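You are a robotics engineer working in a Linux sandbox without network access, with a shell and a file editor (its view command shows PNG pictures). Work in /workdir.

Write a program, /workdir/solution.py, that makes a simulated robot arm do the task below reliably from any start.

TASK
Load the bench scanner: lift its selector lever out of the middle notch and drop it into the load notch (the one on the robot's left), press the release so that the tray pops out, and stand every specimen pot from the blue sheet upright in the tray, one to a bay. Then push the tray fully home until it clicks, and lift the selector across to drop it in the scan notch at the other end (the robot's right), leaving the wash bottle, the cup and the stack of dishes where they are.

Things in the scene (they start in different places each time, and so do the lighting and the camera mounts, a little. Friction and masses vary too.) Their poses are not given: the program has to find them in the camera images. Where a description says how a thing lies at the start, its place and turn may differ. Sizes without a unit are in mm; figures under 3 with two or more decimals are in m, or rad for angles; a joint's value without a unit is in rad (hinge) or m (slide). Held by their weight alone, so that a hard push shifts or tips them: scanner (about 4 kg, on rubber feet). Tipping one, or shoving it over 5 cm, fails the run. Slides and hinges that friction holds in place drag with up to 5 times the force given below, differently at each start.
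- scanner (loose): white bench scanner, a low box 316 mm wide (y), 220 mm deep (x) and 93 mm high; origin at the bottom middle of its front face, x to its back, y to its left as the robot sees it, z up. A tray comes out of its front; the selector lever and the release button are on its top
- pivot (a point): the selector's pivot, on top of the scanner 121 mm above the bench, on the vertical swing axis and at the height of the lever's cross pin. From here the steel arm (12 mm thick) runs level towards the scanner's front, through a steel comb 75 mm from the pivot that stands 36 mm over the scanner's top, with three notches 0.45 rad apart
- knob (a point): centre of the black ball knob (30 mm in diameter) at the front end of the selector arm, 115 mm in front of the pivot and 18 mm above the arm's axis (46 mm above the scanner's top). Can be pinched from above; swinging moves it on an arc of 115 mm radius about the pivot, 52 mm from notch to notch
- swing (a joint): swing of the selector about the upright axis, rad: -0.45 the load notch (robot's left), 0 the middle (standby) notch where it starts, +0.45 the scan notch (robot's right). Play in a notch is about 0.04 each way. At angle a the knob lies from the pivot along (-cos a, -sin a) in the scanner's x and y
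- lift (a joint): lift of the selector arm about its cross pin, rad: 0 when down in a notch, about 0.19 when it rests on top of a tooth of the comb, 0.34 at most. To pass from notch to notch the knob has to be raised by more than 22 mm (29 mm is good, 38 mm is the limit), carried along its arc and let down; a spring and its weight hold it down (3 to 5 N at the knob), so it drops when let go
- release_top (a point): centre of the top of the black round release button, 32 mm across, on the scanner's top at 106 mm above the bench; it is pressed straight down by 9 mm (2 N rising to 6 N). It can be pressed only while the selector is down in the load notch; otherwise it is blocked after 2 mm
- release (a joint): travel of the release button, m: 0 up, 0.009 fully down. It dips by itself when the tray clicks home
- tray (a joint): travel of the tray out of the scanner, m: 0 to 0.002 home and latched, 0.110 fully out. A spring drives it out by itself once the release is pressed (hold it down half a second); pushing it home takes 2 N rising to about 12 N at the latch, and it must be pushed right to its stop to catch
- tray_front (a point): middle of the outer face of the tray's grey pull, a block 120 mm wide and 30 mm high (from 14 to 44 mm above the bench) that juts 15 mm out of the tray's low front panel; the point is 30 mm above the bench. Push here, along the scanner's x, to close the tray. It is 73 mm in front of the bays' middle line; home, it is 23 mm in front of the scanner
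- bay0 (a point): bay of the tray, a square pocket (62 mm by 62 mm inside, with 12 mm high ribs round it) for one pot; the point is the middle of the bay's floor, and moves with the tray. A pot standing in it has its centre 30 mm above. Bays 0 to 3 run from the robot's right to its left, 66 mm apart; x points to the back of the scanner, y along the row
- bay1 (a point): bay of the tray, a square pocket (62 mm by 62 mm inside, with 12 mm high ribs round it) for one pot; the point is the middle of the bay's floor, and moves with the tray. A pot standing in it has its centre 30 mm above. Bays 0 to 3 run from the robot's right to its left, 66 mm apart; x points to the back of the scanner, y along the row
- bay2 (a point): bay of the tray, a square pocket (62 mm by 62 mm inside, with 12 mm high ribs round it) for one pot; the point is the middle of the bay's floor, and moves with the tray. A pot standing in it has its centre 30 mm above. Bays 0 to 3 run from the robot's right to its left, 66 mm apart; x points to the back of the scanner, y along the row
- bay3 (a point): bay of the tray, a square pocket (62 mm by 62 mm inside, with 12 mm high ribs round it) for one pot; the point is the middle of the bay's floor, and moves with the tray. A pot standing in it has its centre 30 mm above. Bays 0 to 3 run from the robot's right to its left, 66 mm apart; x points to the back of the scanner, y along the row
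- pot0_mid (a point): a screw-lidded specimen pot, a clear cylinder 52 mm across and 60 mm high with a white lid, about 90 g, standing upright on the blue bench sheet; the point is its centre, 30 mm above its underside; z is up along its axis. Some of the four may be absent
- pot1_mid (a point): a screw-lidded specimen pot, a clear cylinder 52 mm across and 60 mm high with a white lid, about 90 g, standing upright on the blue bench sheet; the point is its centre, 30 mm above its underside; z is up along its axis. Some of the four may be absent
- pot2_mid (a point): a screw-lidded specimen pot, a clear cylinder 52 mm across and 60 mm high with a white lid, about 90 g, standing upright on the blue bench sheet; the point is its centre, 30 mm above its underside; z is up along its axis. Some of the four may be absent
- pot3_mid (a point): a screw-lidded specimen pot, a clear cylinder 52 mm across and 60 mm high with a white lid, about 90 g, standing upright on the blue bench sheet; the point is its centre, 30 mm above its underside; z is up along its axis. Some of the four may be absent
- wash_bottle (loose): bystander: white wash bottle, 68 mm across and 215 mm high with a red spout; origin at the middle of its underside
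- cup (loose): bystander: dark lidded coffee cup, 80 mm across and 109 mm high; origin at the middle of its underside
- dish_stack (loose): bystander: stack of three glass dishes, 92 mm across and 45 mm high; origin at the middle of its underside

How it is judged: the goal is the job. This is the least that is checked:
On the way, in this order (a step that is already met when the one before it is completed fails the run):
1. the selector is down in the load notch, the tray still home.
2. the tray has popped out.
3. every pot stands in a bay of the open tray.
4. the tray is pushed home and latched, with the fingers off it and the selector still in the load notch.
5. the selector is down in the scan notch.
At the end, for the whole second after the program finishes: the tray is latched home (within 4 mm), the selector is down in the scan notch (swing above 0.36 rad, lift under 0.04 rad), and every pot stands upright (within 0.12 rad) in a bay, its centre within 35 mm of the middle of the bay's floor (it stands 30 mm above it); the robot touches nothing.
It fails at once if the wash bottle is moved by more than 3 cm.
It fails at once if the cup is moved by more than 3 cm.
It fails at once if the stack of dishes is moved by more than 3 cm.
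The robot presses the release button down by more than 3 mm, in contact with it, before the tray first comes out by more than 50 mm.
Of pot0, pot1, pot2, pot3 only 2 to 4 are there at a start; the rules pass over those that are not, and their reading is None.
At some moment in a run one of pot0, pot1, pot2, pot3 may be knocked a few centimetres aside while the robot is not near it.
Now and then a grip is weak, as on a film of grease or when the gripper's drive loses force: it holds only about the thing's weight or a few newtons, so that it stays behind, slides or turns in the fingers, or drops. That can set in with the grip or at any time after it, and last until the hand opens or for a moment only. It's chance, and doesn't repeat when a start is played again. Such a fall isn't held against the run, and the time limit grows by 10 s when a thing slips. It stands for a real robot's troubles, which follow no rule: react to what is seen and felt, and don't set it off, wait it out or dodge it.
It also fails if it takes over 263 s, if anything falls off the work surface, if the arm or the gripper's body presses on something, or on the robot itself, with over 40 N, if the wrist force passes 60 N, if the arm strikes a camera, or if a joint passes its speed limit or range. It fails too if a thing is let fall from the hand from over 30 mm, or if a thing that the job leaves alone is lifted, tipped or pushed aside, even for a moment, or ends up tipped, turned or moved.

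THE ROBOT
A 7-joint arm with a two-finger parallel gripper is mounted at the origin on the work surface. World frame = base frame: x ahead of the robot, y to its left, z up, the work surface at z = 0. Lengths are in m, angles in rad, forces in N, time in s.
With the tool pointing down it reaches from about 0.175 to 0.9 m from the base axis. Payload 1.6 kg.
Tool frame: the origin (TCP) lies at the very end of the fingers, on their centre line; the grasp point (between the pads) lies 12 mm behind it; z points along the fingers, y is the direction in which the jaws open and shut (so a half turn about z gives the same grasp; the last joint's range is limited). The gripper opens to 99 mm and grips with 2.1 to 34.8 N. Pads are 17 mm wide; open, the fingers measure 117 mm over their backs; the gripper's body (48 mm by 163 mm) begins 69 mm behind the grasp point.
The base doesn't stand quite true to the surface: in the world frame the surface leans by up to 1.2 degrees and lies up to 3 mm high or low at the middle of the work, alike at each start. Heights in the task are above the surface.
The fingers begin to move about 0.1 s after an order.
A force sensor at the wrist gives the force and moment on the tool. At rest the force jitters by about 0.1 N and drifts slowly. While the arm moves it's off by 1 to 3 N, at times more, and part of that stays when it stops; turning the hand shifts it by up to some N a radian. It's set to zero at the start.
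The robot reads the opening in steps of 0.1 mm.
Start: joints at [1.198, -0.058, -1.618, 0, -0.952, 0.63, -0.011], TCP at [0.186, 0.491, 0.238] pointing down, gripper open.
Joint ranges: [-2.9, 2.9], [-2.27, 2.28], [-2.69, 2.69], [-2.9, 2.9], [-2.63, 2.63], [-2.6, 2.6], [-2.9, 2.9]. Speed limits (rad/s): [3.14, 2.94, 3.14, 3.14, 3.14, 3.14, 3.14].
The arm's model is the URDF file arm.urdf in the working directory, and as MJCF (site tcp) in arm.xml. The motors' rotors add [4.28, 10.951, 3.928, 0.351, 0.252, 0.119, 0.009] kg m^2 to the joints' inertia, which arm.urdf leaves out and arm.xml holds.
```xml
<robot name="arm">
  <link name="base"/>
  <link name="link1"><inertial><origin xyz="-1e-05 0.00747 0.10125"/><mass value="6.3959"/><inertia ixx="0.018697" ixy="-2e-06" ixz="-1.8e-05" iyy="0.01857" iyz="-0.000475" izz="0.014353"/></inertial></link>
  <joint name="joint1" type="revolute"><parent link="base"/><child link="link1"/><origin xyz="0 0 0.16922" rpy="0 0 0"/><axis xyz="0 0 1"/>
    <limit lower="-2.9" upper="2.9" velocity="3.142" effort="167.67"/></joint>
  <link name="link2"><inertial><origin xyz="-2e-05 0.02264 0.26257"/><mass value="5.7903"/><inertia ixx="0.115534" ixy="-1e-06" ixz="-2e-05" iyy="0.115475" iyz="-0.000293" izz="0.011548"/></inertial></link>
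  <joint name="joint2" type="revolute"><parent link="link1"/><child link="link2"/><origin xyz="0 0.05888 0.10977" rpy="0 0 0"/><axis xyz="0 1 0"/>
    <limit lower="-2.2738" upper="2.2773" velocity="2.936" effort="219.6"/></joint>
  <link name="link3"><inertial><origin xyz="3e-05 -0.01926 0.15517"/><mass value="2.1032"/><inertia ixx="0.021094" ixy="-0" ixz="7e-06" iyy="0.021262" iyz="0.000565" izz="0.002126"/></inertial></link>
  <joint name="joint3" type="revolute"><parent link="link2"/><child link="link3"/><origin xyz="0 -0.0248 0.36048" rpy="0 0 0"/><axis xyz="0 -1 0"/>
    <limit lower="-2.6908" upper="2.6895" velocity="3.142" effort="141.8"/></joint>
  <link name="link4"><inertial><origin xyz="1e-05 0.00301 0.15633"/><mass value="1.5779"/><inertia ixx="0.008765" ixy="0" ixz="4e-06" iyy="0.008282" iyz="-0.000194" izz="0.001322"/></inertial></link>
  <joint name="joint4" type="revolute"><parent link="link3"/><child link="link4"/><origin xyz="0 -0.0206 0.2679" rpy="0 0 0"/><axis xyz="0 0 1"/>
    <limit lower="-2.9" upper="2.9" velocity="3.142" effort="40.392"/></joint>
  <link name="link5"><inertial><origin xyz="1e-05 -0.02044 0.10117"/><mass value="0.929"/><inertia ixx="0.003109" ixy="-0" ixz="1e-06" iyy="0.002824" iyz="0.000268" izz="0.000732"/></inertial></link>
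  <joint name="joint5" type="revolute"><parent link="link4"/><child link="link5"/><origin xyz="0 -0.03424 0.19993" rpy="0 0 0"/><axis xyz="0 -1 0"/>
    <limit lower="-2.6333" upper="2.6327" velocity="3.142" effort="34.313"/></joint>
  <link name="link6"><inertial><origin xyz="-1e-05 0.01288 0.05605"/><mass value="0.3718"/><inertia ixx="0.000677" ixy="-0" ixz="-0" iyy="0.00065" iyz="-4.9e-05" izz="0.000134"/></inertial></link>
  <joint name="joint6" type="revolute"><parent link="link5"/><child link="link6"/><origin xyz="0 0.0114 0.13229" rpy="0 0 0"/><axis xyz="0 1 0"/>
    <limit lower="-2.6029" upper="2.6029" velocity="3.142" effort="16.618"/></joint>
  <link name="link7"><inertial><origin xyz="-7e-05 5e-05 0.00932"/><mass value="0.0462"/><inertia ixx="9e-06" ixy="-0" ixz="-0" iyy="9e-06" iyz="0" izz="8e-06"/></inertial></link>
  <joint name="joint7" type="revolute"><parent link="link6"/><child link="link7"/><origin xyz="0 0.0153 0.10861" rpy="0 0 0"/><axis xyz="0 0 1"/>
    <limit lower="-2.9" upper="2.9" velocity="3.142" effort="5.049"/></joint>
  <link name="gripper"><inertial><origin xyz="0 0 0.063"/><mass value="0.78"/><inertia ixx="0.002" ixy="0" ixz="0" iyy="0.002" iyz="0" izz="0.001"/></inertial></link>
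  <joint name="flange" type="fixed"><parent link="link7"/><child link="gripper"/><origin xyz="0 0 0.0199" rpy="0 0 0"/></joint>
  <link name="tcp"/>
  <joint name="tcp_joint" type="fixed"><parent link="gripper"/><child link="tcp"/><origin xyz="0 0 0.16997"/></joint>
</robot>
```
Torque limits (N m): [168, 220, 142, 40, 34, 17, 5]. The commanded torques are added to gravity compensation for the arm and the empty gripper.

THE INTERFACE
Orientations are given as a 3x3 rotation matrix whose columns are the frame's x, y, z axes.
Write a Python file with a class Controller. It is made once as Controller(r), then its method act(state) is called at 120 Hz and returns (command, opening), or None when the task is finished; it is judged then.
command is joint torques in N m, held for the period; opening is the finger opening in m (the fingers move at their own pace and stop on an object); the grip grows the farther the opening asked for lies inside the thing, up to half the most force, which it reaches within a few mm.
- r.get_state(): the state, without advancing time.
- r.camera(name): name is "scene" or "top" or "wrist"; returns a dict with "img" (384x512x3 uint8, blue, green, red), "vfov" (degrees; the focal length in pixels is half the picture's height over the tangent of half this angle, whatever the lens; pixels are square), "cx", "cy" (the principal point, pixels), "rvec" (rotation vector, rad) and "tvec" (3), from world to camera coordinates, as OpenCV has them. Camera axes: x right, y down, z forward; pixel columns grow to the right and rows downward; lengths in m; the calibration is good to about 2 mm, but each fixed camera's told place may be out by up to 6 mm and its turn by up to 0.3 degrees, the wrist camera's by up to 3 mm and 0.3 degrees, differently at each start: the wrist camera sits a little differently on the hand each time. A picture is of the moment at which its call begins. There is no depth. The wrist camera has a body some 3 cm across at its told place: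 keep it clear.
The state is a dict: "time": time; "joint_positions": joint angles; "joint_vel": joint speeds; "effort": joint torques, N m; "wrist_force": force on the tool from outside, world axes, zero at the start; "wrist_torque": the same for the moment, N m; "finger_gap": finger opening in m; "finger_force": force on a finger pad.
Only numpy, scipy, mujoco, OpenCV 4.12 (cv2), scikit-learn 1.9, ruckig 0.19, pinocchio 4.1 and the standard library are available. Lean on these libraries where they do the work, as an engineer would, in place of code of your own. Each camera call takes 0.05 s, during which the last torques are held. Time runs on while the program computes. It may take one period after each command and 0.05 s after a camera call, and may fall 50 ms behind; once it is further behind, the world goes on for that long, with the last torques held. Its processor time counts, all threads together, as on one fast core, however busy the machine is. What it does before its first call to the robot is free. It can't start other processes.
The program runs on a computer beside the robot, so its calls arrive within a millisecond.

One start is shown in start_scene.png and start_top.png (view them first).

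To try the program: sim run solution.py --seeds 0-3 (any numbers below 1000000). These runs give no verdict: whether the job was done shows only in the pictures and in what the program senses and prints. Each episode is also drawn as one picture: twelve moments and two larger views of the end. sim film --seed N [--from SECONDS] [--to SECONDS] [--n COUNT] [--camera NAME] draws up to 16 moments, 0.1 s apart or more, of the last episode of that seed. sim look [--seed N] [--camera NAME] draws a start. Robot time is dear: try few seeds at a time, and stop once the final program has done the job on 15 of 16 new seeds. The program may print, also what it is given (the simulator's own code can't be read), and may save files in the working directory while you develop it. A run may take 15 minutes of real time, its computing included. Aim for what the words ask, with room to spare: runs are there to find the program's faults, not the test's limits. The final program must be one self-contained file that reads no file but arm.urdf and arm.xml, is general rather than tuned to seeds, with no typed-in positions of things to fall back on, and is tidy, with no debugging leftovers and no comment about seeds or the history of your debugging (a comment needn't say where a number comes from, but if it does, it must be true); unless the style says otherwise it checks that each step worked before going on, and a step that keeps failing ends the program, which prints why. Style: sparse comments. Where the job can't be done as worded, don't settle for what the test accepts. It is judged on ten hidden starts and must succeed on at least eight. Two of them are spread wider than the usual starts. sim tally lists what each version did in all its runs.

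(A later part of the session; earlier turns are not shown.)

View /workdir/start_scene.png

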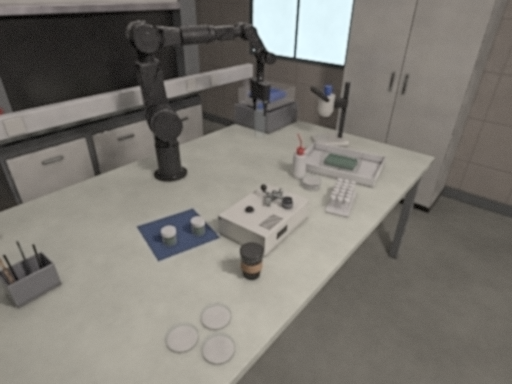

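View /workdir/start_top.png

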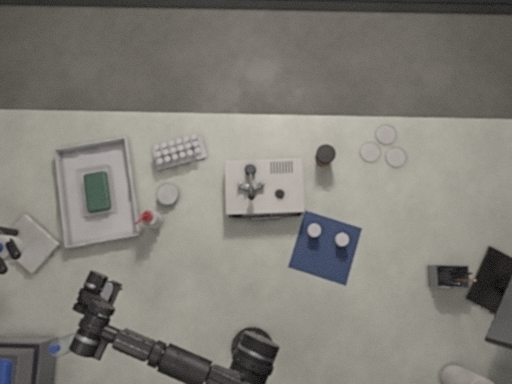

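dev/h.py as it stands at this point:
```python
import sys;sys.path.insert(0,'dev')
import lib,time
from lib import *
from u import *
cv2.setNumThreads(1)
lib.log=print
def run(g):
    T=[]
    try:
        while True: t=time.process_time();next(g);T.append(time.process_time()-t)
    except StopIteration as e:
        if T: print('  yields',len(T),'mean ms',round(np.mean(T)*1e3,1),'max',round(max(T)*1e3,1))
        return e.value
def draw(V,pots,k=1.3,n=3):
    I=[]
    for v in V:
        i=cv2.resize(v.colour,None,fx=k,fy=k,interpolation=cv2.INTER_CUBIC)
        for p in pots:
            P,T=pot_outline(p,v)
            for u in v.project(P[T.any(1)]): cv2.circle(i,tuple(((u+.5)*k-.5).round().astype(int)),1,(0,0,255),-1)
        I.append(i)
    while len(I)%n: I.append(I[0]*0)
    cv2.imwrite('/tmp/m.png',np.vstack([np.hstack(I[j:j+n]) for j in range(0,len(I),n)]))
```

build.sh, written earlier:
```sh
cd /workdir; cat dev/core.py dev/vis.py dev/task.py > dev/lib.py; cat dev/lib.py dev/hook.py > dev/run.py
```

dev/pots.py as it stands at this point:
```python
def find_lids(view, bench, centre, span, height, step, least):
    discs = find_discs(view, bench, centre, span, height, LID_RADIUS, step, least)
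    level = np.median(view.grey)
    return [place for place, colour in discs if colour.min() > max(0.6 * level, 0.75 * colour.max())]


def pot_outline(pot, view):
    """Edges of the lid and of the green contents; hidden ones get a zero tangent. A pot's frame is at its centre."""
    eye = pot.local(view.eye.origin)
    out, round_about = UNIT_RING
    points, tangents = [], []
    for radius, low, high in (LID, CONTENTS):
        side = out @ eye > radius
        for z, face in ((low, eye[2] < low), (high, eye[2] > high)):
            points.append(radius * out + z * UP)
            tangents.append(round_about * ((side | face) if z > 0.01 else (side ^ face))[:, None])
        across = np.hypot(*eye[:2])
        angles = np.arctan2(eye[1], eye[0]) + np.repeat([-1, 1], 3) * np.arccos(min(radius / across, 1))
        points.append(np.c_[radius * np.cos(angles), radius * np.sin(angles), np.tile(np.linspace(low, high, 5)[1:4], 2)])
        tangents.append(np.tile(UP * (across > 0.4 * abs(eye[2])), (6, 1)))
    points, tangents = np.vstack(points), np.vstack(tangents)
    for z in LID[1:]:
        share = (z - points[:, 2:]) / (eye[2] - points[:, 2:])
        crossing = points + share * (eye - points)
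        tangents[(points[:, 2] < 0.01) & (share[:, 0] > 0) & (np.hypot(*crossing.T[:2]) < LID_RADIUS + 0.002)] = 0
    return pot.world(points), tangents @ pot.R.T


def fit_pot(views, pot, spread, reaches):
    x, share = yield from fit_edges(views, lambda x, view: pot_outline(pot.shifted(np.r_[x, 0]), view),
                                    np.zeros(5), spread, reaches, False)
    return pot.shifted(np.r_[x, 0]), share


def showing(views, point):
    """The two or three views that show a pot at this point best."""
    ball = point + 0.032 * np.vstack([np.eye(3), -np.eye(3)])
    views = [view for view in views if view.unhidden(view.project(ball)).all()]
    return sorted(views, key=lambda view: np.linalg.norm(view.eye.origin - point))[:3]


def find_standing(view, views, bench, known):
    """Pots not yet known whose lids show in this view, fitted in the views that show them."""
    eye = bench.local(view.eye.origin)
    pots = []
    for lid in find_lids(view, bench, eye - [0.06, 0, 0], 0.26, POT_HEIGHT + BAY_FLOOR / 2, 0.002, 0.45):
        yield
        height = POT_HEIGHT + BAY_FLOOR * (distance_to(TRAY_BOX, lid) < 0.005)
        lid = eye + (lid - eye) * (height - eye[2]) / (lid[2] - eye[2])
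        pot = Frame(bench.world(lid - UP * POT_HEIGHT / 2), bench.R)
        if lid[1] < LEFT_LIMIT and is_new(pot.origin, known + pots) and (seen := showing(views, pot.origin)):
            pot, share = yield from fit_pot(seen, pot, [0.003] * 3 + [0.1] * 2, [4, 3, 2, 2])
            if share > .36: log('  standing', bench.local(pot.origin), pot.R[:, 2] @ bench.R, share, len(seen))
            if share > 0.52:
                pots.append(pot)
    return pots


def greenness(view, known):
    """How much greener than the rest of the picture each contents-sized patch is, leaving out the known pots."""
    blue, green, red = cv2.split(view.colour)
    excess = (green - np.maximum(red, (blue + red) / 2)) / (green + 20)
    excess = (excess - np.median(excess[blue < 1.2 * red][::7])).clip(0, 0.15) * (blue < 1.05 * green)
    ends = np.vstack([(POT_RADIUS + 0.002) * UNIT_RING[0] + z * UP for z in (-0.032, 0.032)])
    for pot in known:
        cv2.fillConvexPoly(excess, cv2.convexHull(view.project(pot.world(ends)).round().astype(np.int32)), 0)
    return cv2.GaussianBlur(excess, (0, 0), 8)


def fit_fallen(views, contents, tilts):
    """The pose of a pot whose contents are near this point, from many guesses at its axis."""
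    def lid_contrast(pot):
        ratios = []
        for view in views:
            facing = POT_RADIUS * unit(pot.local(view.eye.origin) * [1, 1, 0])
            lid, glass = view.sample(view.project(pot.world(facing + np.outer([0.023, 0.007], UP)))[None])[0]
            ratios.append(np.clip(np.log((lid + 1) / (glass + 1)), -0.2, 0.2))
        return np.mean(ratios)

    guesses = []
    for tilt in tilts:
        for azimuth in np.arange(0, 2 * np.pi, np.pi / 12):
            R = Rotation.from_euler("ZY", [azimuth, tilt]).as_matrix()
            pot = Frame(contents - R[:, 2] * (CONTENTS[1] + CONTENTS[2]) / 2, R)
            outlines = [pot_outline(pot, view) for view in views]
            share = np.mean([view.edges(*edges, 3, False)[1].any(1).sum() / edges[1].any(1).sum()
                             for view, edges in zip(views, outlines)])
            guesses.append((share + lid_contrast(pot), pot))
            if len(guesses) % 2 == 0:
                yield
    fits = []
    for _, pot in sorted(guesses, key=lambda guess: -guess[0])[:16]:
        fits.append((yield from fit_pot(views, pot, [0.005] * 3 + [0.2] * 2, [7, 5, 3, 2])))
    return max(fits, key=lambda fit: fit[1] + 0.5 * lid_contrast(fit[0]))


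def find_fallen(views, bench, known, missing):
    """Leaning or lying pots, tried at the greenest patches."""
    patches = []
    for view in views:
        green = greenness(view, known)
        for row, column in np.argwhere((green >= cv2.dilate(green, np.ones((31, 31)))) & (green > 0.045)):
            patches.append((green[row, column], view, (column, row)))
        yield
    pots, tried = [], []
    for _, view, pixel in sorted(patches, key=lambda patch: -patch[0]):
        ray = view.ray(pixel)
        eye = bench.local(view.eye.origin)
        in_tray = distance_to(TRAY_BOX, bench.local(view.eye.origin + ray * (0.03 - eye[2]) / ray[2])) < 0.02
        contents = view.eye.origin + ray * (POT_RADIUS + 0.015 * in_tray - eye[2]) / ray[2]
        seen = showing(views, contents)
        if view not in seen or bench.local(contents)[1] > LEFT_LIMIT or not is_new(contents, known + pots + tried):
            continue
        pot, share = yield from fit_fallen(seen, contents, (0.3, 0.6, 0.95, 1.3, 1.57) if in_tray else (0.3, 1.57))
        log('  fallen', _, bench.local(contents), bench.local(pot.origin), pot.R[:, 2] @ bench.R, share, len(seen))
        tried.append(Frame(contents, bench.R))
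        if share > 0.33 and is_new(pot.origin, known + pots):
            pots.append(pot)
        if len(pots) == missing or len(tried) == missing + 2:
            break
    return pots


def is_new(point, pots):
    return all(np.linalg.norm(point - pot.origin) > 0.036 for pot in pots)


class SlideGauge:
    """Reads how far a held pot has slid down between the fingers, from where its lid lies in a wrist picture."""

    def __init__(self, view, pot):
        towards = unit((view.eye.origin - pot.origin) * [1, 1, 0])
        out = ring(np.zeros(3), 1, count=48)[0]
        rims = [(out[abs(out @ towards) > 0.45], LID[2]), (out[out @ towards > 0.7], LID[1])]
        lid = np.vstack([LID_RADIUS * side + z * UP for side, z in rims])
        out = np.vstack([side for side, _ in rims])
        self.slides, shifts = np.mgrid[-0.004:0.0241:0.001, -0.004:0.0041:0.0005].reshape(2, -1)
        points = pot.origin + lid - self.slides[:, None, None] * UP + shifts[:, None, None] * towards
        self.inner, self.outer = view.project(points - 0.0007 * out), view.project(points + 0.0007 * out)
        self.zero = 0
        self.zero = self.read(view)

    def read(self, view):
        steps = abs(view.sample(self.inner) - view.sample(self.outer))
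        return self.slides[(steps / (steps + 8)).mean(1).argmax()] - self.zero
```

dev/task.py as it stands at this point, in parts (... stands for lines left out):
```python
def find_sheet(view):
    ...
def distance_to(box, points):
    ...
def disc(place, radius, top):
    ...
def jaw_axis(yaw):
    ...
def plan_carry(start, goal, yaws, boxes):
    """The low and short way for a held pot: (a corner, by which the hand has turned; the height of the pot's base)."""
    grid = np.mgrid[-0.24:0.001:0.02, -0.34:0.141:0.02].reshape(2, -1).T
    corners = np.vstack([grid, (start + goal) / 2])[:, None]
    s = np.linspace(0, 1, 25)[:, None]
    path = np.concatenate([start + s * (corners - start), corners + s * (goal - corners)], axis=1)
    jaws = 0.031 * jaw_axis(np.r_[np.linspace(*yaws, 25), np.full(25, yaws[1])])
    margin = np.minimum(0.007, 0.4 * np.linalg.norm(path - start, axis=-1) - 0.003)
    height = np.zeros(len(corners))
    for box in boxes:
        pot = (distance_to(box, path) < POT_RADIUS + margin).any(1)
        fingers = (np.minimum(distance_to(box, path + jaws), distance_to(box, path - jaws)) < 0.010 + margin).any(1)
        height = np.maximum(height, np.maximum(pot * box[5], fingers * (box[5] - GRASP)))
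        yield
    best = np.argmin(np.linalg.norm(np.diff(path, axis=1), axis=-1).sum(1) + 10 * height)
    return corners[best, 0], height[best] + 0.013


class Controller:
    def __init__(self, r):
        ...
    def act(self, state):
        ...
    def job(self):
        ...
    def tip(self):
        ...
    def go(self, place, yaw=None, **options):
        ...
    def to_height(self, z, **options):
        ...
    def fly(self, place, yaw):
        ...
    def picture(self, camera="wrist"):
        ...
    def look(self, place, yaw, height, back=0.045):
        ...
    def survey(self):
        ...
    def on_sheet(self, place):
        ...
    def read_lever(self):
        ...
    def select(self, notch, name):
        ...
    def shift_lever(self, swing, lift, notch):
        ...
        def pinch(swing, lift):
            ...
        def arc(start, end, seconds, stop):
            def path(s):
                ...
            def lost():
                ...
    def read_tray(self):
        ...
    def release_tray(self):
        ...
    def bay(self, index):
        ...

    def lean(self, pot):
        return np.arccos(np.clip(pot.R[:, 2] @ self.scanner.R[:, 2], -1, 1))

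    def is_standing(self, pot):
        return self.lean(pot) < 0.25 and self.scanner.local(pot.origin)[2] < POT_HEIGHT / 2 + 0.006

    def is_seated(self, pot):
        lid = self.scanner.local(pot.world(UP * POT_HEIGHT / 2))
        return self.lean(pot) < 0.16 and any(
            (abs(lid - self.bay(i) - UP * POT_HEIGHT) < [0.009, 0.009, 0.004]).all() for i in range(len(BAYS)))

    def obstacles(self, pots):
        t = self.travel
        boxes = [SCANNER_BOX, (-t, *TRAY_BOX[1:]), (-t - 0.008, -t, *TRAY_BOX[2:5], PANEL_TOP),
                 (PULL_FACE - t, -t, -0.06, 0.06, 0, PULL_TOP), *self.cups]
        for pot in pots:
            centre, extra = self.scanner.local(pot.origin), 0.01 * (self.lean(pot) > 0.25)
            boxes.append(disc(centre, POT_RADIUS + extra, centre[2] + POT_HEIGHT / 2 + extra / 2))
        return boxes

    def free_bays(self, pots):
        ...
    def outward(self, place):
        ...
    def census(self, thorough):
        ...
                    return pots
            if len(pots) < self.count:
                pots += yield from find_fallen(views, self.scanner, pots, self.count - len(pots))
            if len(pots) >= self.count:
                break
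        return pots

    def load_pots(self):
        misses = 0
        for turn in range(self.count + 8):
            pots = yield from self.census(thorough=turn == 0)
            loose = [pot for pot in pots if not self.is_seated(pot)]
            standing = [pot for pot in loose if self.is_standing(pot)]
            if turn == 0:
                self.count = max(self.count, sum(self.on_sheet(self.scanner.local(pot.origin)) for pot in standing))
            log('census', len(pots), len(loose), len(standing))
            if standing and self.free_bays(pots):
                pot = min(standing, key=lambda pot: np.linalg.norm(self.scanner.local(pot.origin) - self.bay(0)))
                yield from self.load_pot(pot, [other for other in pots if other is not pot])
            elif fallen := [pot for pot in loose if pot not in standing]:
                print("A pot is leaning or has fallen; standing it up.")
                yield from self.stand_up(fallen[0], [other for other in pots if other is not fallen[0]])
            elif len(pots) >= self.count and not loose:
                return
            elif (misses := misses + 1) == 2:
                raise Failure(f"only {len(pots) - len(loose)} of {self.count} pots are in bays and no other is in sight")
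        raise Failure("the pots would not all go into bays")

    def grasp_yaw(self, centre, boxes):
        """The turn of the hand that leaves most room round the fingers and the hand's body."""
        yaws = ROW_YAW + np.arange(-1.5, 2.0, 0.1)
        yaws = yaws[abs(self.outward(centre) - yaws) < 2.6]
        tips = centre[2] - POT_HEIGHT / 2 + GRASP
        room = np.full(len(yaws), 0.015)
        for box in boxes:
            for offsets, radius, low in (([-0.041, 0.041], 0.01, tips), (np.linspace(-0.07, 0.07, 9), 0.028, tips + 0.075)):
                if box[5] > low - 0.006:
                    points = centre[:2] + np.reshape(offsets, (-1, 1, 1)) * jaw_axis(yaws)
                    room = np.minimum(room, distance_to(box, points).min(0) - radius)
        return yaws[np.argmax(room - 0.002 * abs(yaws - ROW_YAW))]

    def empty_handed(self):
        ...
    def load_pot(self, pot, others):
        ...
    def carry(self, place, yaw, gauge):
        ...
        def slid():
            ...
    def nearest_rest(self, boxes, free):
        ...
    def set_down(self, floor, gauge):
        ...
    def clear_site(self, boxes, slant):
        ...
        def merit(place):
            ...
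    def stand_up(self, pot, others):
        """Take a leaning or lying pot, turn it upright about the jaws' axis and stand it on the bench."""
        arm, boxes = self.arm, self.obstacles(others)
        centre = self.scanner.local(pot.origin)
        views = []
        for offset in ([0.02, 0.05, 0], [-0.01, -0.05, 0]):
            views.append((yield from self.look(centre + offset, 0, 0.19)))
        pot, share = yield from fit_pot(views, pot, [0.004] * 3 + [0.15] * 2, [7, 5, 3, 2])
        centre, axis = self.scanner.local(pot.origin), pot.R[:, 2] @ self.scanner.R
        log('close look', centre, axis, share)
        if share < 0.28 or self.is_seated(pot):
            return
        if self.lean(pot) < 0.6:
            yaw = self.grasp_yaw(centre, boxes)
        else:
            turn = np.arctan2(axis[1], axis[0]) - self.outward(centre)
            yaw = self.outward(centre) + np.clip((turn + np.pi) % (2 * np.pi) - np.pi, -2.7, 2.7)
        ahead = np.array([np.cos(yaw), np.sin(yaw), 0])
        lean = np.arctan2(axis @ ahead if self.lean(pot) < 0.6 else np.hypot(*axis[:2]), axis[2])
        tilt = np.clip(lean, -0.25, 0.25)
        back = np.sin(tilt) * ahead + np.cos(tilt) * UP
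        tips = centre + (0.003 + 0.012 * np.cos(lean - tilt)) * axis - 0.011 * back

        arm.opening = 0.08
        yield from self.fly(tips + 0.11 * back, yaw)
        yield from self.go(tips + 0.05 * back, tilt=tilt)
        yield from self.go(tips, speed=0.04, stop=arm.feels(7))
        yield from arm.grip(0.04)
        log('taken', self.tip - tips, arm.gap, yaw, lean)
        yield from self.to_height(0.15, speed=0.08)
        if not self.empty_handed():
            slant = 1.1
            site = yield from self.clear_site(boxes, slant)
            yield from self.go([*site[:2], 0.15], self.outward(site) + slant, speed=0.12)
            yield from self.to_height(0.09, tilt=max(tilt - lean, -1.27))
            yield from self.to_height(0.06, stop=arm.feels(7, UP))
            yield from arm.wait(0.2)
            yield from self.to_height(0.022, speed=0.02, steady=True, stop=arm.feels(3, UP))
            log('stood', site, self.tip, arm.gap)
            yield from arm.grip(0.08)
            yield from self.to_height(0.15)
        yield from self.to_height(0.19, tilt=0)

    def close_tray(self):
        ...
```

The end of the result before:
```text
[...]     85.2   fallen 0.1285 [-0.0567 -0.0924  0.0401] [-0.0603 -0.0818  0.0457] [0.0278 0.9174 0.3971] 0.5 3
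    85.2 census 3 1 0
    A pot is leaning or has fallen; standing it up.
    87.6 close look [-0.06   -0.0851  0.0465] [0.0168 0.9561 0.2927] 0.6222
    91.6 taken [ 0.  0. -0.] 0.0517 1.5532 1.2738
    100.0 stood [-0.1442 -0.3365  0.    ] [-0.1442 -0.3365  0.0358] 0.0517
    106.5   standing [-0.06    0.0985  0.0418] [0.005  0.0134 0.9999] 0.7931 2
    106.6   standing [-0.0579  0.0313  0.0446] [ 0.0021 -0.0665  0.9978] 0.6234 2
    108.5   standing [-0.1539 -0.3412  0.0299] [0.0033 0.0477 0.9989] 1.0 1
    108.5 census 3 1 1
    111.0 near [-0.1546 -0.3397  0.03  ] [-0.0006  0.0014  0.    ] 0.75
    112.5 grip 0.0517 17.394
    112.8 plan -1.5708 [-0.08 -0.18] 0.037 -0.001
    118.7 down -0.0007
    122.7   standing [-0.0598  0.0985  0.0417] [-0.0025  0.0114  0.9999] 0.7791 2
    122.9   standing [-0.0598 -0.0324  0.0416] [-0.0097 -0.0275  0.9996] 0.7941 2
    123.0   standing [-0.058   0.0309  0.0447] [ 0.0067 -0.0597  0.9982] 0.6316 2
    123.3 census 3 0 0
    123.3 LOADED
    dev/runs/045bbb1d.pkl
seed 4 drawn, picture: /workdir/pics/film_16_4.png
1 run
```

```bash
cd /workdir && cp dev/runs/045bbb1d.pkl dev/runs/stage4.pkl; cat > dev/t8.py <<'E'
from h import *
def run(g):
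    try:
        while True: next(g)
    except StopIteration as e: return e.value
P,L=pickle.load(open('dev/runs/stage4.pkl','rb'))
for a,b in ((50.3,53.3),(77,79),(121,122.7)):
    Q=[c for c in P if a<c['t']<b and c['gap']>.09]; V=[View(c,c['mount']) for c in Q]; S=Frame(*Q[0]['S']); print(len(V))
    for y in (.032,.099):
      for t in ((0,0),(.2,0),(-.2,0),(0,.2),(0,-.2)):
        p=Frame(S.world([-.059,y,.073]),S.R).shifted([0,0,0,*t,0]).shifted([0,0,-.03,0,0,0])
        p,sh=run(fit_pot(V,p,[.003]*3+[.1]*2,[4,3,2,2])); print(y,t,S.local(p.origin),p.R[:,2]@S.R,round(sh,2))
draw(V,[],2,2)
E
python dev/t8.py 2>/dev/null
```

View /tmp/m.png

```text
2
0.032 (0, 0) [-0.0573  0.0339  0.0456] [-0.0188 -0.1775  0.9839] 0.78
0.032 (0.2, 0) [-0.0574  0.0371  0.0467] [-0.0187 -0.2966  0.9548] 0.77
0.032 (-0.2, 0) [-0.0582  0.0254  0.0459] [0.017  0.1982 0.98  ] 0.63
0.032 (0, 0.2) [-0.0624  0.031   0.0449] [ 0.18   -0.0422  0.9828] 0.57
0.032 (0, -0.2) [-0.0553  0.0312  0.0452] [-0.0939 -0.072   0.993 ] 0.59
0.099 (0, 0) [-0.0569  0.0984  0.0433] [ 0.0153 -0.0332  0.9993] 0.2
0.099 (0.2, 0) [-0.0574  0.1015  0.0436] [ 0.0455 -0.2314  0.9718] 0.17
0.099 (-0.2, 0) [-0.057   0.0899  0.0418] [-0.0424  0.1603  0.9861] 0.21
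0.099 (0, 0.2) [-0.0676  0.0976  0.0446] [0.2368 0.0204 0.9713] 0.26
0.099 (0, -0.2) [-0.0515  0.0975  0.0455] [-0.2156  0.0099  0.9764] 0.25
2
0.032 (0, 0) [-0.0575  0.034   0.0456] [-0.0134 -0.1766  0.9842] 0.78
0.032 (0.2, 0) [-0.0572  0.036   0.0465] [-0.0233 -0.2548  0.9667] 0.79
0.032 (-0.2, 0) [-0.0585  0.0283  0.0449] [0.0306 0.078  0.9965] 0.55
0.032 (0, 0.2) [-0.0619  0.0311  0.0447] [ 0.1605 -0.0428  0.9861] 0.57
0.032 (0, -0.2) [-0.0552  0.0311  0.0456] [-0.0936 -0.0728  0.9929] 0.53
0.099 (0, 0) [-0.0599  0.0988  0.0418] [-0.0002  0.0043  1.    ] 0.8
0.099 (0.2, 0) [-0.0606  0.103   0.0411] [ 0.0235 -0.1525  0.988 ] 0.68
0.099 (-0.2, 0) [-0.0594  0.0961  0.0433] [-0.0111  0.087   0.9961] 0.64
0.099 (0, 0.2) [-0.0635  0.0991  0.0427] [ 0.1309 -0.0137  0.9913] 0.77
0.099 (0, -0.2) [-0.0573  0.0995  0.0426] [-0.09   -0.0315  0.9954] 0.67
2
0.032 (0, 0) [-0.0577  0.0339  0.0456] [-0.0051 -0.1733  0.9849] 0.78
0.032 (0.2, 0) [-0.0572  0.0359  0.0467] [-0.0233 -0.2535  0.9671] 0.82
0.032 (-0.2, 0) [-0.0584  0.0274  0.0455] [0.0291 0.1014 0.9944] 0.57
0.032 (0, 0.2) [-0.0625  0.0309  0.0454] [ 0.1852 -0.0404  0.9819] 0.58
0.032 (0, -0.2) [-0.056   0.0339  0.046 ] [-0.0674 -0.1784  0.9816] 0.78
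0.099 (0, 0) [-0.0598  0.0986  0.0418] [-0.0039  0.0078  1.    ] 0.83
0.099 (0.2, 0) [-0.0598  0.1014  0.0412] [-0.0081 -0.0914  0.9958] 0.69
0.099 (-0.2, 0) [-0.0596  0.0963  0.0432] [-0.0041  0.0807  0.9967] 0.67
0.099 (0, 0.2) [-0.0636  0.099   0.0429] [ 0.1333 -0.0071  0.991 ] 0.75
0.099 (0, -0.2) [-0.0571  0.0994  0.0425] [-0.0994 -0.03    0.9946] 0.62
```

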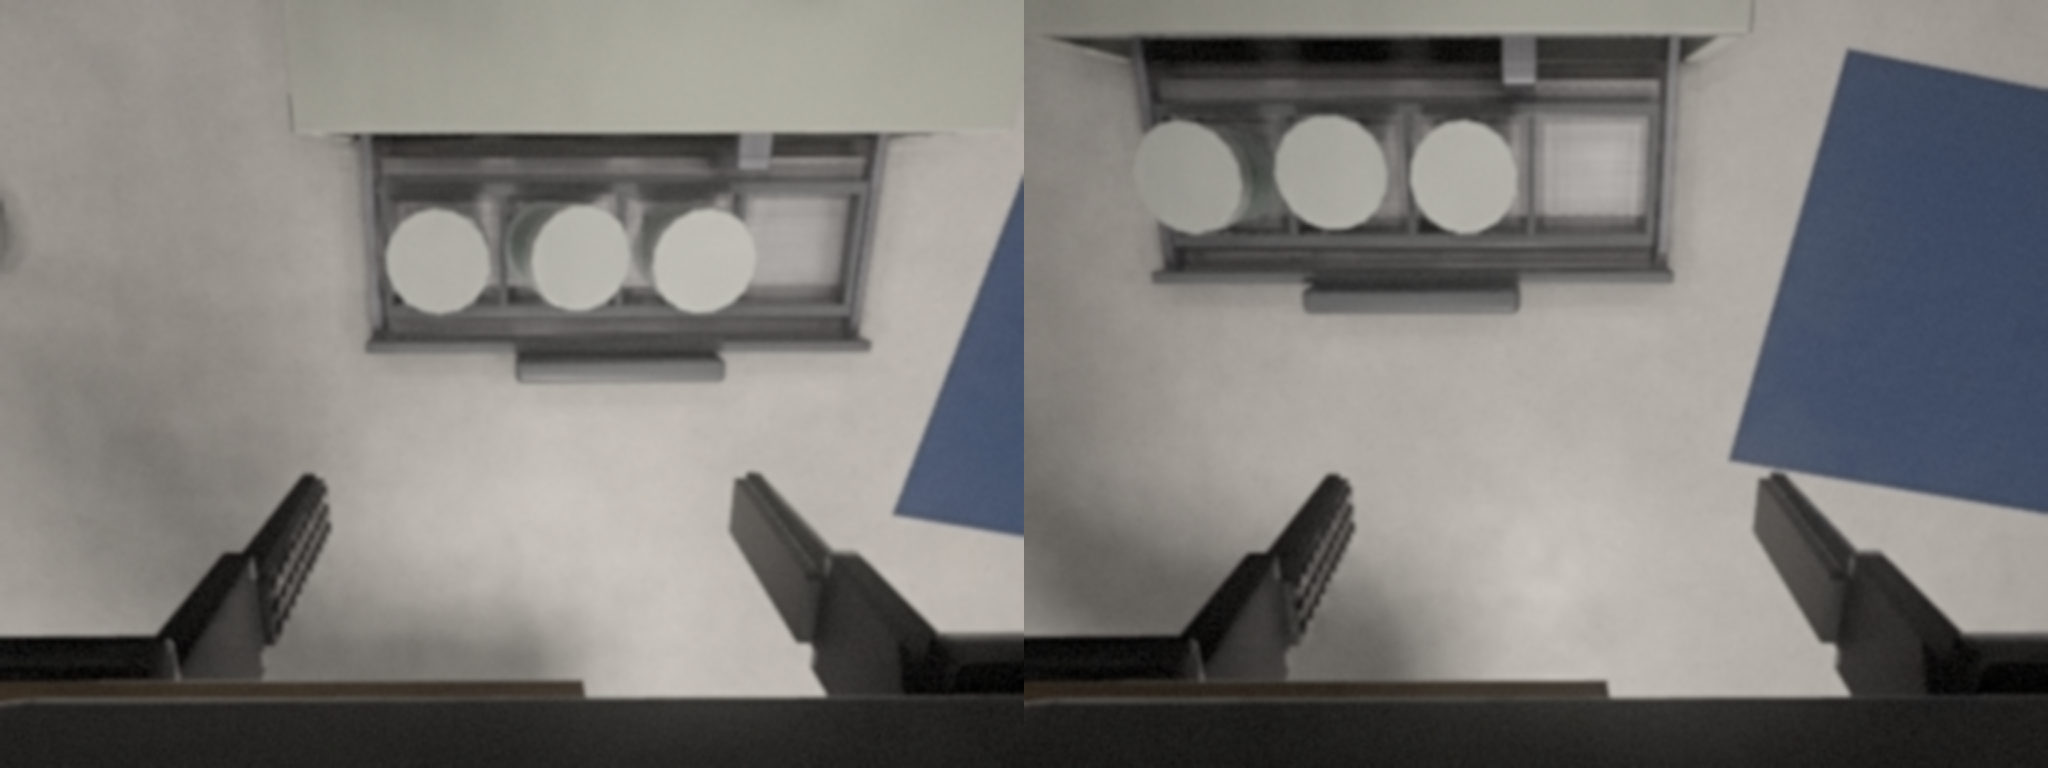

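```bash
cd /workdir && python - <<'E'
s=open('dev/pots.py').read()
a=s.index("def fit_pot"); b=s.index("def showing")
s=s[:a]+'''def nudged(pot, x):
    """The pot moved by x[:3] and tipped about the top of its lid by x[3:], in its own axes."""
    turn = np.r_[x[3:], 0]
    return pot.shifted(np.r_[x[:3] + LID[2] * (UP - rotation(turn)[:, 2]), turn])


def fit_pot(views, pot, spread, reaches):
    x, share = yield from fit_edges(views, lambda x, view: pot_outline(nudged(pot, x), view),
                                    np.zeros(5), spread, reaches, False)
    return nudged(pot, x), share


'''+s[b:]
s=s.replace('''        if view not in seen or bench.local(contents)[1] > LEFT_LIMIT or not is_new(contents, known + pots + tried):
            continue
''','''        on_scanner = distance_to(SCANNER_BOX, bench.local(view.eye.origin + ray * (TOP - eye[2]) / ray[2])) <= 0
        if (view not in seen or on_scanner or bench.local(contents)[1] > LEFT_LIMIT
                or not is_new(contents, known + pots + tried)):
            continue
''').replace("for _, view, pixel in sorted","for strength, view, pixel in sorted").replace("log('  fallen', _,","log('  fallen', strength,").replace("if share > 0.33 and","if share > (0.2 if strength > 0.08 else 0.4) and")
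open('dev/pots.py','w').write(s)
s=open('dev/task.py').read()
s=s.replace("-0.34:0.141:0.02","-0.34:0.101:0.02")
a=s.index("    def is_seated"); b=s.index("    def obstacles")
s=s[:a]+'''    def is_seated(self, pot):
        """A pot caught on a rib both leans and has its lid some 4 mm high."""
        lid = self.scanner.local(pot.world(UP * POT_HEIGHT / 2))
        rise, lean = abs(lid[2] - BAY_FLOOR - POT_HEIGHT), self.lean(pot)
        in_bay = any(abs(lid - self.bay(i))[:2].max() < 0.009 for i in range(len(BAYS)))
        return in_bay and (lean < 0.1 and rise < 0.005 or lean < 0.2 and rise < 0.002)

'''+s[b:]
a=s.index("    def load_pots"); b=s.index("    def grasp_yaw")
s=s[:a]+'''    def inspect(self, pot):
        """The pot's pose from two close pictures, or None if it is not there."""
        x, y, _ = self.scanner.local(pot.origin)
        y = min(y, 0.02)
        views = []
        for place in ((x + 0.01, y + 0.05), (x - 0.02, y - 0.04)):
            views.append((yield from self.look(place, 0, 0.19)))
        fits = []
        for tip in ([0, 0], [0.22, 0], [-0.22, 0], [0, 0.22], [0, -0.22]):
            fits.append((yield from fit_pot(views, nudged(pot, np.r_[0, 0, 0, tip]), [0.004] * 3 + [0.15] * 2, [5, 4, 3, 2])))
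        if max(share for _, share in fits) < 0.5:
            contents = pot.world(UP * (CONTENTS[1] + CONTENTS[2]) / 2)
            fits.append((yield from fit_fallen(views, contents, (0.6, 1.1, 1.57))))
        pot, share = max(fits, key=lambda fit: fit[1] + 0.03 * self.is_seated(fit[0]))
        log('inspect', self.scanner.local(pot.origin), pot.R[:, 2] @ self.scanner.R, share, self.is_seated(pot), [(round(f[1], 2), round(self.lean(f[0]), 2)) for f in fits])
        return pot if share > 0.27 else None

    def load_pots(self):
        misses = 0
        for turn in range(self.count + 8):
            pots = yield from self.census(thorough=turn == 0)
            standing = [pot for pot in pots if self.is_standing(pot)]
            if turn == 0:
                self.count = max(self.count, sum(self.on_sheet(self.scanner.local(pot.origin)) for pot in standing))
            log('census', len(pots), len(standing))
            if standing and self.free_bays(pots):
                pot = min(standing, key=lambda pot: np.linalg.norm(self.scanner.local(pot.origin) - self.bay(0)))
                yield from self.load_pot(pot, [other for other in pots if other is not pot])
                continue
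            seated = 0
            for pot in sorted((pot for pot in pots if pot not in standing), key=self.is_seated):
                close = yield from self.inspect(pot)
                if close and not self.is_seated(close):
                    print("A pot is leaning or has fallen; standing it up.")
                    yield from self.stand_up(close, [other for other in pots if other is not pot])
                    break
                seated += close is not None
            else:
                if seated >= self.count and not standing:
                    return
                misses += 1
                if misses == 2:
                    raise Failure(f"only {seated} of {self.count} pots are in bays and no other can be picked up")
        raise Failure("the pots would not all go into bays")

'''+s[b:]
a=s.index("        centre = self.scanner.local(pot.origin)\n        views = []"); b=s.index("        if self.lean(pot) < 0.6:")
s=s[:a]+"        centre, axis = self.scanner.local(pot.origin), pot.R[:, 2] @ self.scanner.R\n"+s[b:]
open('dev/task.py','w').write(s)
E
sh dev/build.sh
cat > dev/inj.py <<'E'

_Hook=Controller
class Controller(_Hook):
    done=0; until=0
    def act(s,st):
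        out=super().act(st); a=s.arm
        if out is None or not hasattr(s,'count'): return out
        if s.done<len(INJ) and a.time>s.until+2:
            cond,opening,dur=INJ[s.done]
            if cond(s.tip,a.gap): s.done+=1; s.until=a.time+dur; s.inj=opening; log('INJECT',s.tip)
        return (out[0],s.inj) if a.time<s.until else out
knob=lambda g:abs(g-.029)<.001
pot=lambda g:abs(g-.0517)<.001
E
(cat dev/run.py dev/inj.py; echo "INJ=[(lambda p,g:knob(g) and p[1]>.072,.045,.5),(lambda p,g:pot(g) and p[1]>-.09 and p[2]<.08,.056,.045),(lambda p,g:pot(g) and p[1]>-.14 and p[2]>.065,.056,.5),(lambda p,g:knob(g) and p[1]<.07 and p[2]>.15,.045,.5)]") > dev/run_s.py; sim run dev/run_s.py --seeds 2 > dev/o.txt; (cat dev/run.py dev/stage.py; echo "STAGE=[(0,(-.058,.042),ROW_YAW,0)]") > dev/run_s.py; sim run dev/run_s.py --seeds 4 >> dev/o.txt; grep -v "carry False\|pinch\|refit\|  standing" dev/o.txt
```

```text
seed 2: ran (241.14 s)
  peaks (forces smoothed over 0.04 s; joint_speed as a share of its limit): {'wrist_N': 18.56, 'joint_speed': 0.61}
  printed:
    10.3 scanner 0.8163 0.8062 [ 0.4878  0.028  -0.0012] -0.2293 [-0.0003  0.0016  1.    ] [ 0.0002 -0.0017 -0.     -0.0012 -0.0031 -0.002 ]
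    10.4 pots 3 [ 0.0804 -0.3282  0.0006] 3 cups [[0.3424, 0.3424, -0.2382, -0.2382, 0.046, 0.109]]
    12.5 lever [-0.0073  0.0053]
    15.2 INJECT [0.0704 0.0723 0.1575]
    16.0 carried True 0.0267 [-1.3944 -0.0853  0.2003]
    The knob slipped or caught; trying again.
    18.3 lever [-0.4738  0.0117]
    21.8 pressed [ 0.075  -0.06    0.0978] [-1.8928 -1.3737 11.6986]
    24.4    tray scores 1.0 1.0521
    24.4 travel 0.11
    30.8 census 3 3
    33.3 near [ 0.0385 -0.2655  0.03  ] [-0.0002 -0.0004  0.    ] 0.78
    34.8 grip 0.0517 17.3967
    35.1 plan -1.5708 [-0.06 -0.16] 0.037 0.0
    38.5 INJECT [-0.06   -0.0891  0.071 ]
    38.8 carry True [0, 0, 1, 1, 1, 1, 17] 0.0516 17.3988
    A pot slipped in the fingers.
    39.0 rest [-0.06   -0.0434  0.071 ] [-0.06  -0.033  0.012]
    39.5 down 0.0232
    40.5 down 0.018
    47.7 census 3 2
    50.2 near [ 0.1469 -0.2767  0.03  ] [-0.0006 -0.0038 -0.    ] 0.7955
    51.7 grip 0.0517 17.3963
    52.0 plan -1.5708 [-0.04 -0.18] 0.0855 0.001
    52.5 carry True [0, 5] 0.0462 0.0
    A pot slipped in the fingers.
    59.5 census 3 2
    62.0 near [ 0.1133 -0.2496  0.03  ] [-0.0002  0.0002 -0.    ] 0.78
    63.6 grip 0.0517 17.3963
    63.8 plan -1.5708 [-0.04 -0.18] 0.0855 0.0
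    67.9 INJECT [-0.0438 -0.1391  0.1195]
    68.6 carry True [1, 1, 2, 2, 1, -4, -1, 20] 0.0472 0.0
    A pot slipped in the fingers.
    78.4   fallen 0.1053 [-0.0608 -0.0898  0.041 ] [-0.0774 -0.0811  0.0482] [-0.7919  0.5156  0.3273] 0.5429 3
    78.4 census 3 1
    80.8 near [ 0.1254 -0.4008  0.03  ] [-0.0004 -0.0003  0.    ] 0.84
    82.4 grip 0.0517 17.3958
    82.6 plan -1.5708 [-0.24 -0.02] 0.0622 0.0
    94.8 down 0.0015
    105.0   fallen 0.1043 [-0.0608 -0.0898  0.041 ] [-0.0772 -0.0808  0.0483] [-0.791   0.5158  0.329 ] 0.5283 3
    105.0 census 3 0
    108.1 inspect [-0.078  -0.0814  0.0476] [-0.7831  0.5222  0.3376] 0.5282 False [[0.52, 1.23], [0.42, 1.22], [0.37, 1.17], [0.35, 1.47], [0.53, 1.23]]
    A pot is leaning or has fallen; standing it up.
    112.7 taken [-0.0075  0.005   0.0352] 0.0401 2.5535 1.2265
    124.6   fallen 0.1061 [-0.0598 -0.1004  0.0408] [-0.0766 -0.0882  0.0479] [-0.7721  0.5497  0.319 ] 0.4929 3
    124.6 census 3 0
    130.2 inspect [-0.0772 -0.0892  0.049 ] [-0.7644  0.5567  0.3251] 0.493 False [[0.47, 1.24], [0.32, 1.23], [0.35, 1.2], [0.29, 1.51], [0.48, 1.23], [0.49, 1.24]]
    A pot is leaning or has fallen; standing it up.
    134.7 taken [-0.0071  0.0051  0.0342] 0.0401 2.5122 1.2397
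    146.5   fallen 0.1059 [-0.0587 -0.1023  0.0408] [-0.0751 -0.0906  0.0477] [-0.8193  0.4809  0.3121] 0.4883 3
    146.5 census 3 0
    149.6 inspect [-0.0767 -0.0916  0.0441] [-0.8119  0.4835  0.3272] 0.5423 False [[0.54, 1.24], [0.49, 1.23], [0.41, 1.24], [0.27, 1.52], [0.54, 1.24]]
    A pot is leaning or has fallen; standing it up.
    154.2 taken [-0.0085  0.0051  0.0388] 0.0401 2.6045 1.2374
    166.2   fallen 0.1065 [-0.0549 -0.0959  0.041 ] [-0.0724 -0.0881  0.0468] [-0.8255  0.4944  0.2723] 0.5442 3
    166.2 census 3 0
    171.7 inspect [-0.0722 -0.0885  0.0492] [-0.8208  0.5017  0.2732] 0.493 False [[0.49, 1.29], [0.35, 1.3], [0.4, 1.3], [0.31, 1.5], [0.46, 1.28], [0.46, 1.29]]
    A pot is leaning or has fallen; standing it up.
    176.3 taken [-0.0076  0.0046  0.0347] 0.0401 2.593 1.294
    188.4   fallen 0.1073 [-0.0558 -0.1     0.0409] [-0.0732 -0.0921  0.047 ] [-0.8261  0.4886  0.2808] 0.5395 3
    188.4 census 3 0
    191.5 inspect [-0.0732 -0.0926  0.0492] [-0.8239  0.4907  0.2837] 0.5211 False [[0.52, 1.28], [0.45, 1.28], [0.5, 1.28], [0.29, 1.5], [0.51, 1.28]]
    A pot is leaning or has fallen; standing it up.
    196.2 taken [-0.0075  0.0045  0.0342] 0.0401 2.6044 1.2832
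    208.1   fallen 0.1067 [-0.0489 -0.0947  0.041 ] [-0.0667 -0.0882  0.0465] [-0.8806  0.4181  0.223 ] 0.5467 3
    208.1 census 3 0
    213.6 inspect [-0.0665 -0.0878  0.0497] [-0.8747  0.4225  0.2375] 0.4859 False [[0.49, 1.33], [0.42, 1.35], [0.39, 1.31], [0.38, 1.51], [0.46, 1.33], [0.48, 1.33]]
    A pot is leaning or has fallen; standing it up.
    218.4 taken [-0.0079  0.0038  0.0342] 0.0401 2.6916 1.331
    230.4   fallen 0.1077 [-0.0482 -0.0998  0.0408] [-0.0656 -0.0907  0.0457] [-0.8697  0.4374  0.2287] 0.5374 3
    230.4 census 3 0
    233.5 inspect [-0.0652 -0.0911  0.0488] [-0.8628  0.4514  0.2275] 0.5634 False [[0.55, 1.34], [0.4, 1.34], [0.37, 1.34], [0.32, 1.47], [0.56, 1.34]]
    A pot is leaning or has fallen; standing it up.
    238.2 taken [-0.008   0.0042  0.0353] 0.0401 2.6596 1.3412
    Stopped at 240 s: the pots would not all go into bays.
    dev/runs/0418028a.pkl
seed 2 drawn, picture: /workdir/pics/film_17_2.png
1 run
seed 4: ran (137.13 s)
  peaks (forces smoothed over 0.04 s; joint_speed as a share of its limit): {'wrist_N': 16.85, 'joint_speed': 0.61}
  printed:
    10.6 scanner 0.859 0.7154 [ 0.5718 -0.018  -0.0021] 0.1177 [ 0.0064 -0.0028  1.    ] [ 0.0013  0.0021  0.      0.003  -0.0033  0.0025]
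    10.6 pots 3 [-0.1442 -0.3365  0.0024] 3 cups [[0.1338, 0.1338, -0.2465, -0.2465, 0.046, 0.109]]
    12.7 lever [-0.0063  0.0076]
    16.2 carried False 0.029 [-3.106   3.3528 -3.4582]
    19.3 lever [-0.448   0.0114]
    22.6 pressed [ 0.075  -0.06    0.0987] [-0.8011  0.2378 11.8702]
    25.3    tray scores 1.0 1.0398
    25.3 travel 0.11
    39.2 STAGED
    46.4 census 3 2
    48.9 near [-0.2025 -0.3762  0.03  ] [-0.0012 -0.0001  0.    ] 0.7045
    50.4 grip 0.0517 17.3953
    50.7 plan -1.5708 [-0.08 -0.18] 0.037 -0.001
    57.2 down -0.0008
    64.2 census 3 1
    66.7 near [-0.0863 -0.4152  0.0301] [-0.0012  0.0012  0.0001] 0.6818
    68.2 grip 0.0517 17.3952
    68.5 plan -1.5708 [-0.0732 -0.2571] 0.037 -0.001
    74.3 down -0.0007
    78.9 census 3 0
    81.4 inspect [-0.0573  0.0353  0.0468] [-0.0259 -0.2512  0.9676] 0.878 False [[0.84, 0.2], [0.88, 0.26], [0.71, 0.14], [0.87, 0.24], [0.85, 0.21]]
    A pot is leaning or has fallen; standing it up.
    86.2 taken [ 0. -0. -0.] 0.0548 -2.2708 0.2125
    93.1 stood [-0.1442 -0.3365  0.    ] [-0.1442 -0.3365  0.0378] 0.0548
    99.7 census 3 1
    102.2 near [-0.1432 -0.3402  0.03  ] [-0.0009  0.0017  0.    ] 0.7045
    103.7 grip 0.0517 17.3962
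    104.0 plan -1.5708 [-0.12  0.02] 0.057 -0.001
    104.2 carry True [0, 11] 0.0519 2.4404
    A pot slipped in the fingers.
    104.4 rest [-0.1432 -0.3402  0.0436] [-0.1432 -0.3402  0.    ]
    105.3 down -0.006
    111.5 census 3 1
    114.0 near [-0.1439 -0.3402  0.03  ] [-0.0011  0.002   0.    ] 0.6818
    115.5 grip 0.0517 17.3958
    115.8 plan -1.5708 [-0.12  0.02] 0.057 -0.001
    124.2 down -0.0008
    128.8 census 3 0
    131.2 inspect [-0.0604 -0.0331  0.0415] [ 0.008  -0.0149  0.9999] 0.8676 True [[0.79, 0.04], [0.74, 0.07], [0.7, 0.12], [0.87, 0.02], [0.78, 0.06]]
    133.7 inspect [-0.0634  0.0343  0.0412] [ 0.1162 -0.0693  0.9908] 0.8657 True [[0.75, 0.02], [0.68, 0.14], [0.66, 0.12], [0.87, 0.14], [0.68, 0.06]]
    135.8 inspect [-0.059  -0.0991  0.0422] [-0.0426 -0.0173  0.9989] 0.8451 True [[0.81, 0.03], [0.78, 0.12], [0.67, 0.13], [0.83, 0.02], [0.85, 0.05]]
    135.8 LOADED
    dev/runs/045bbb1d.pkl
seed 4 drawn, picture: /workdir/pics/film_18_4.png
1 run
```

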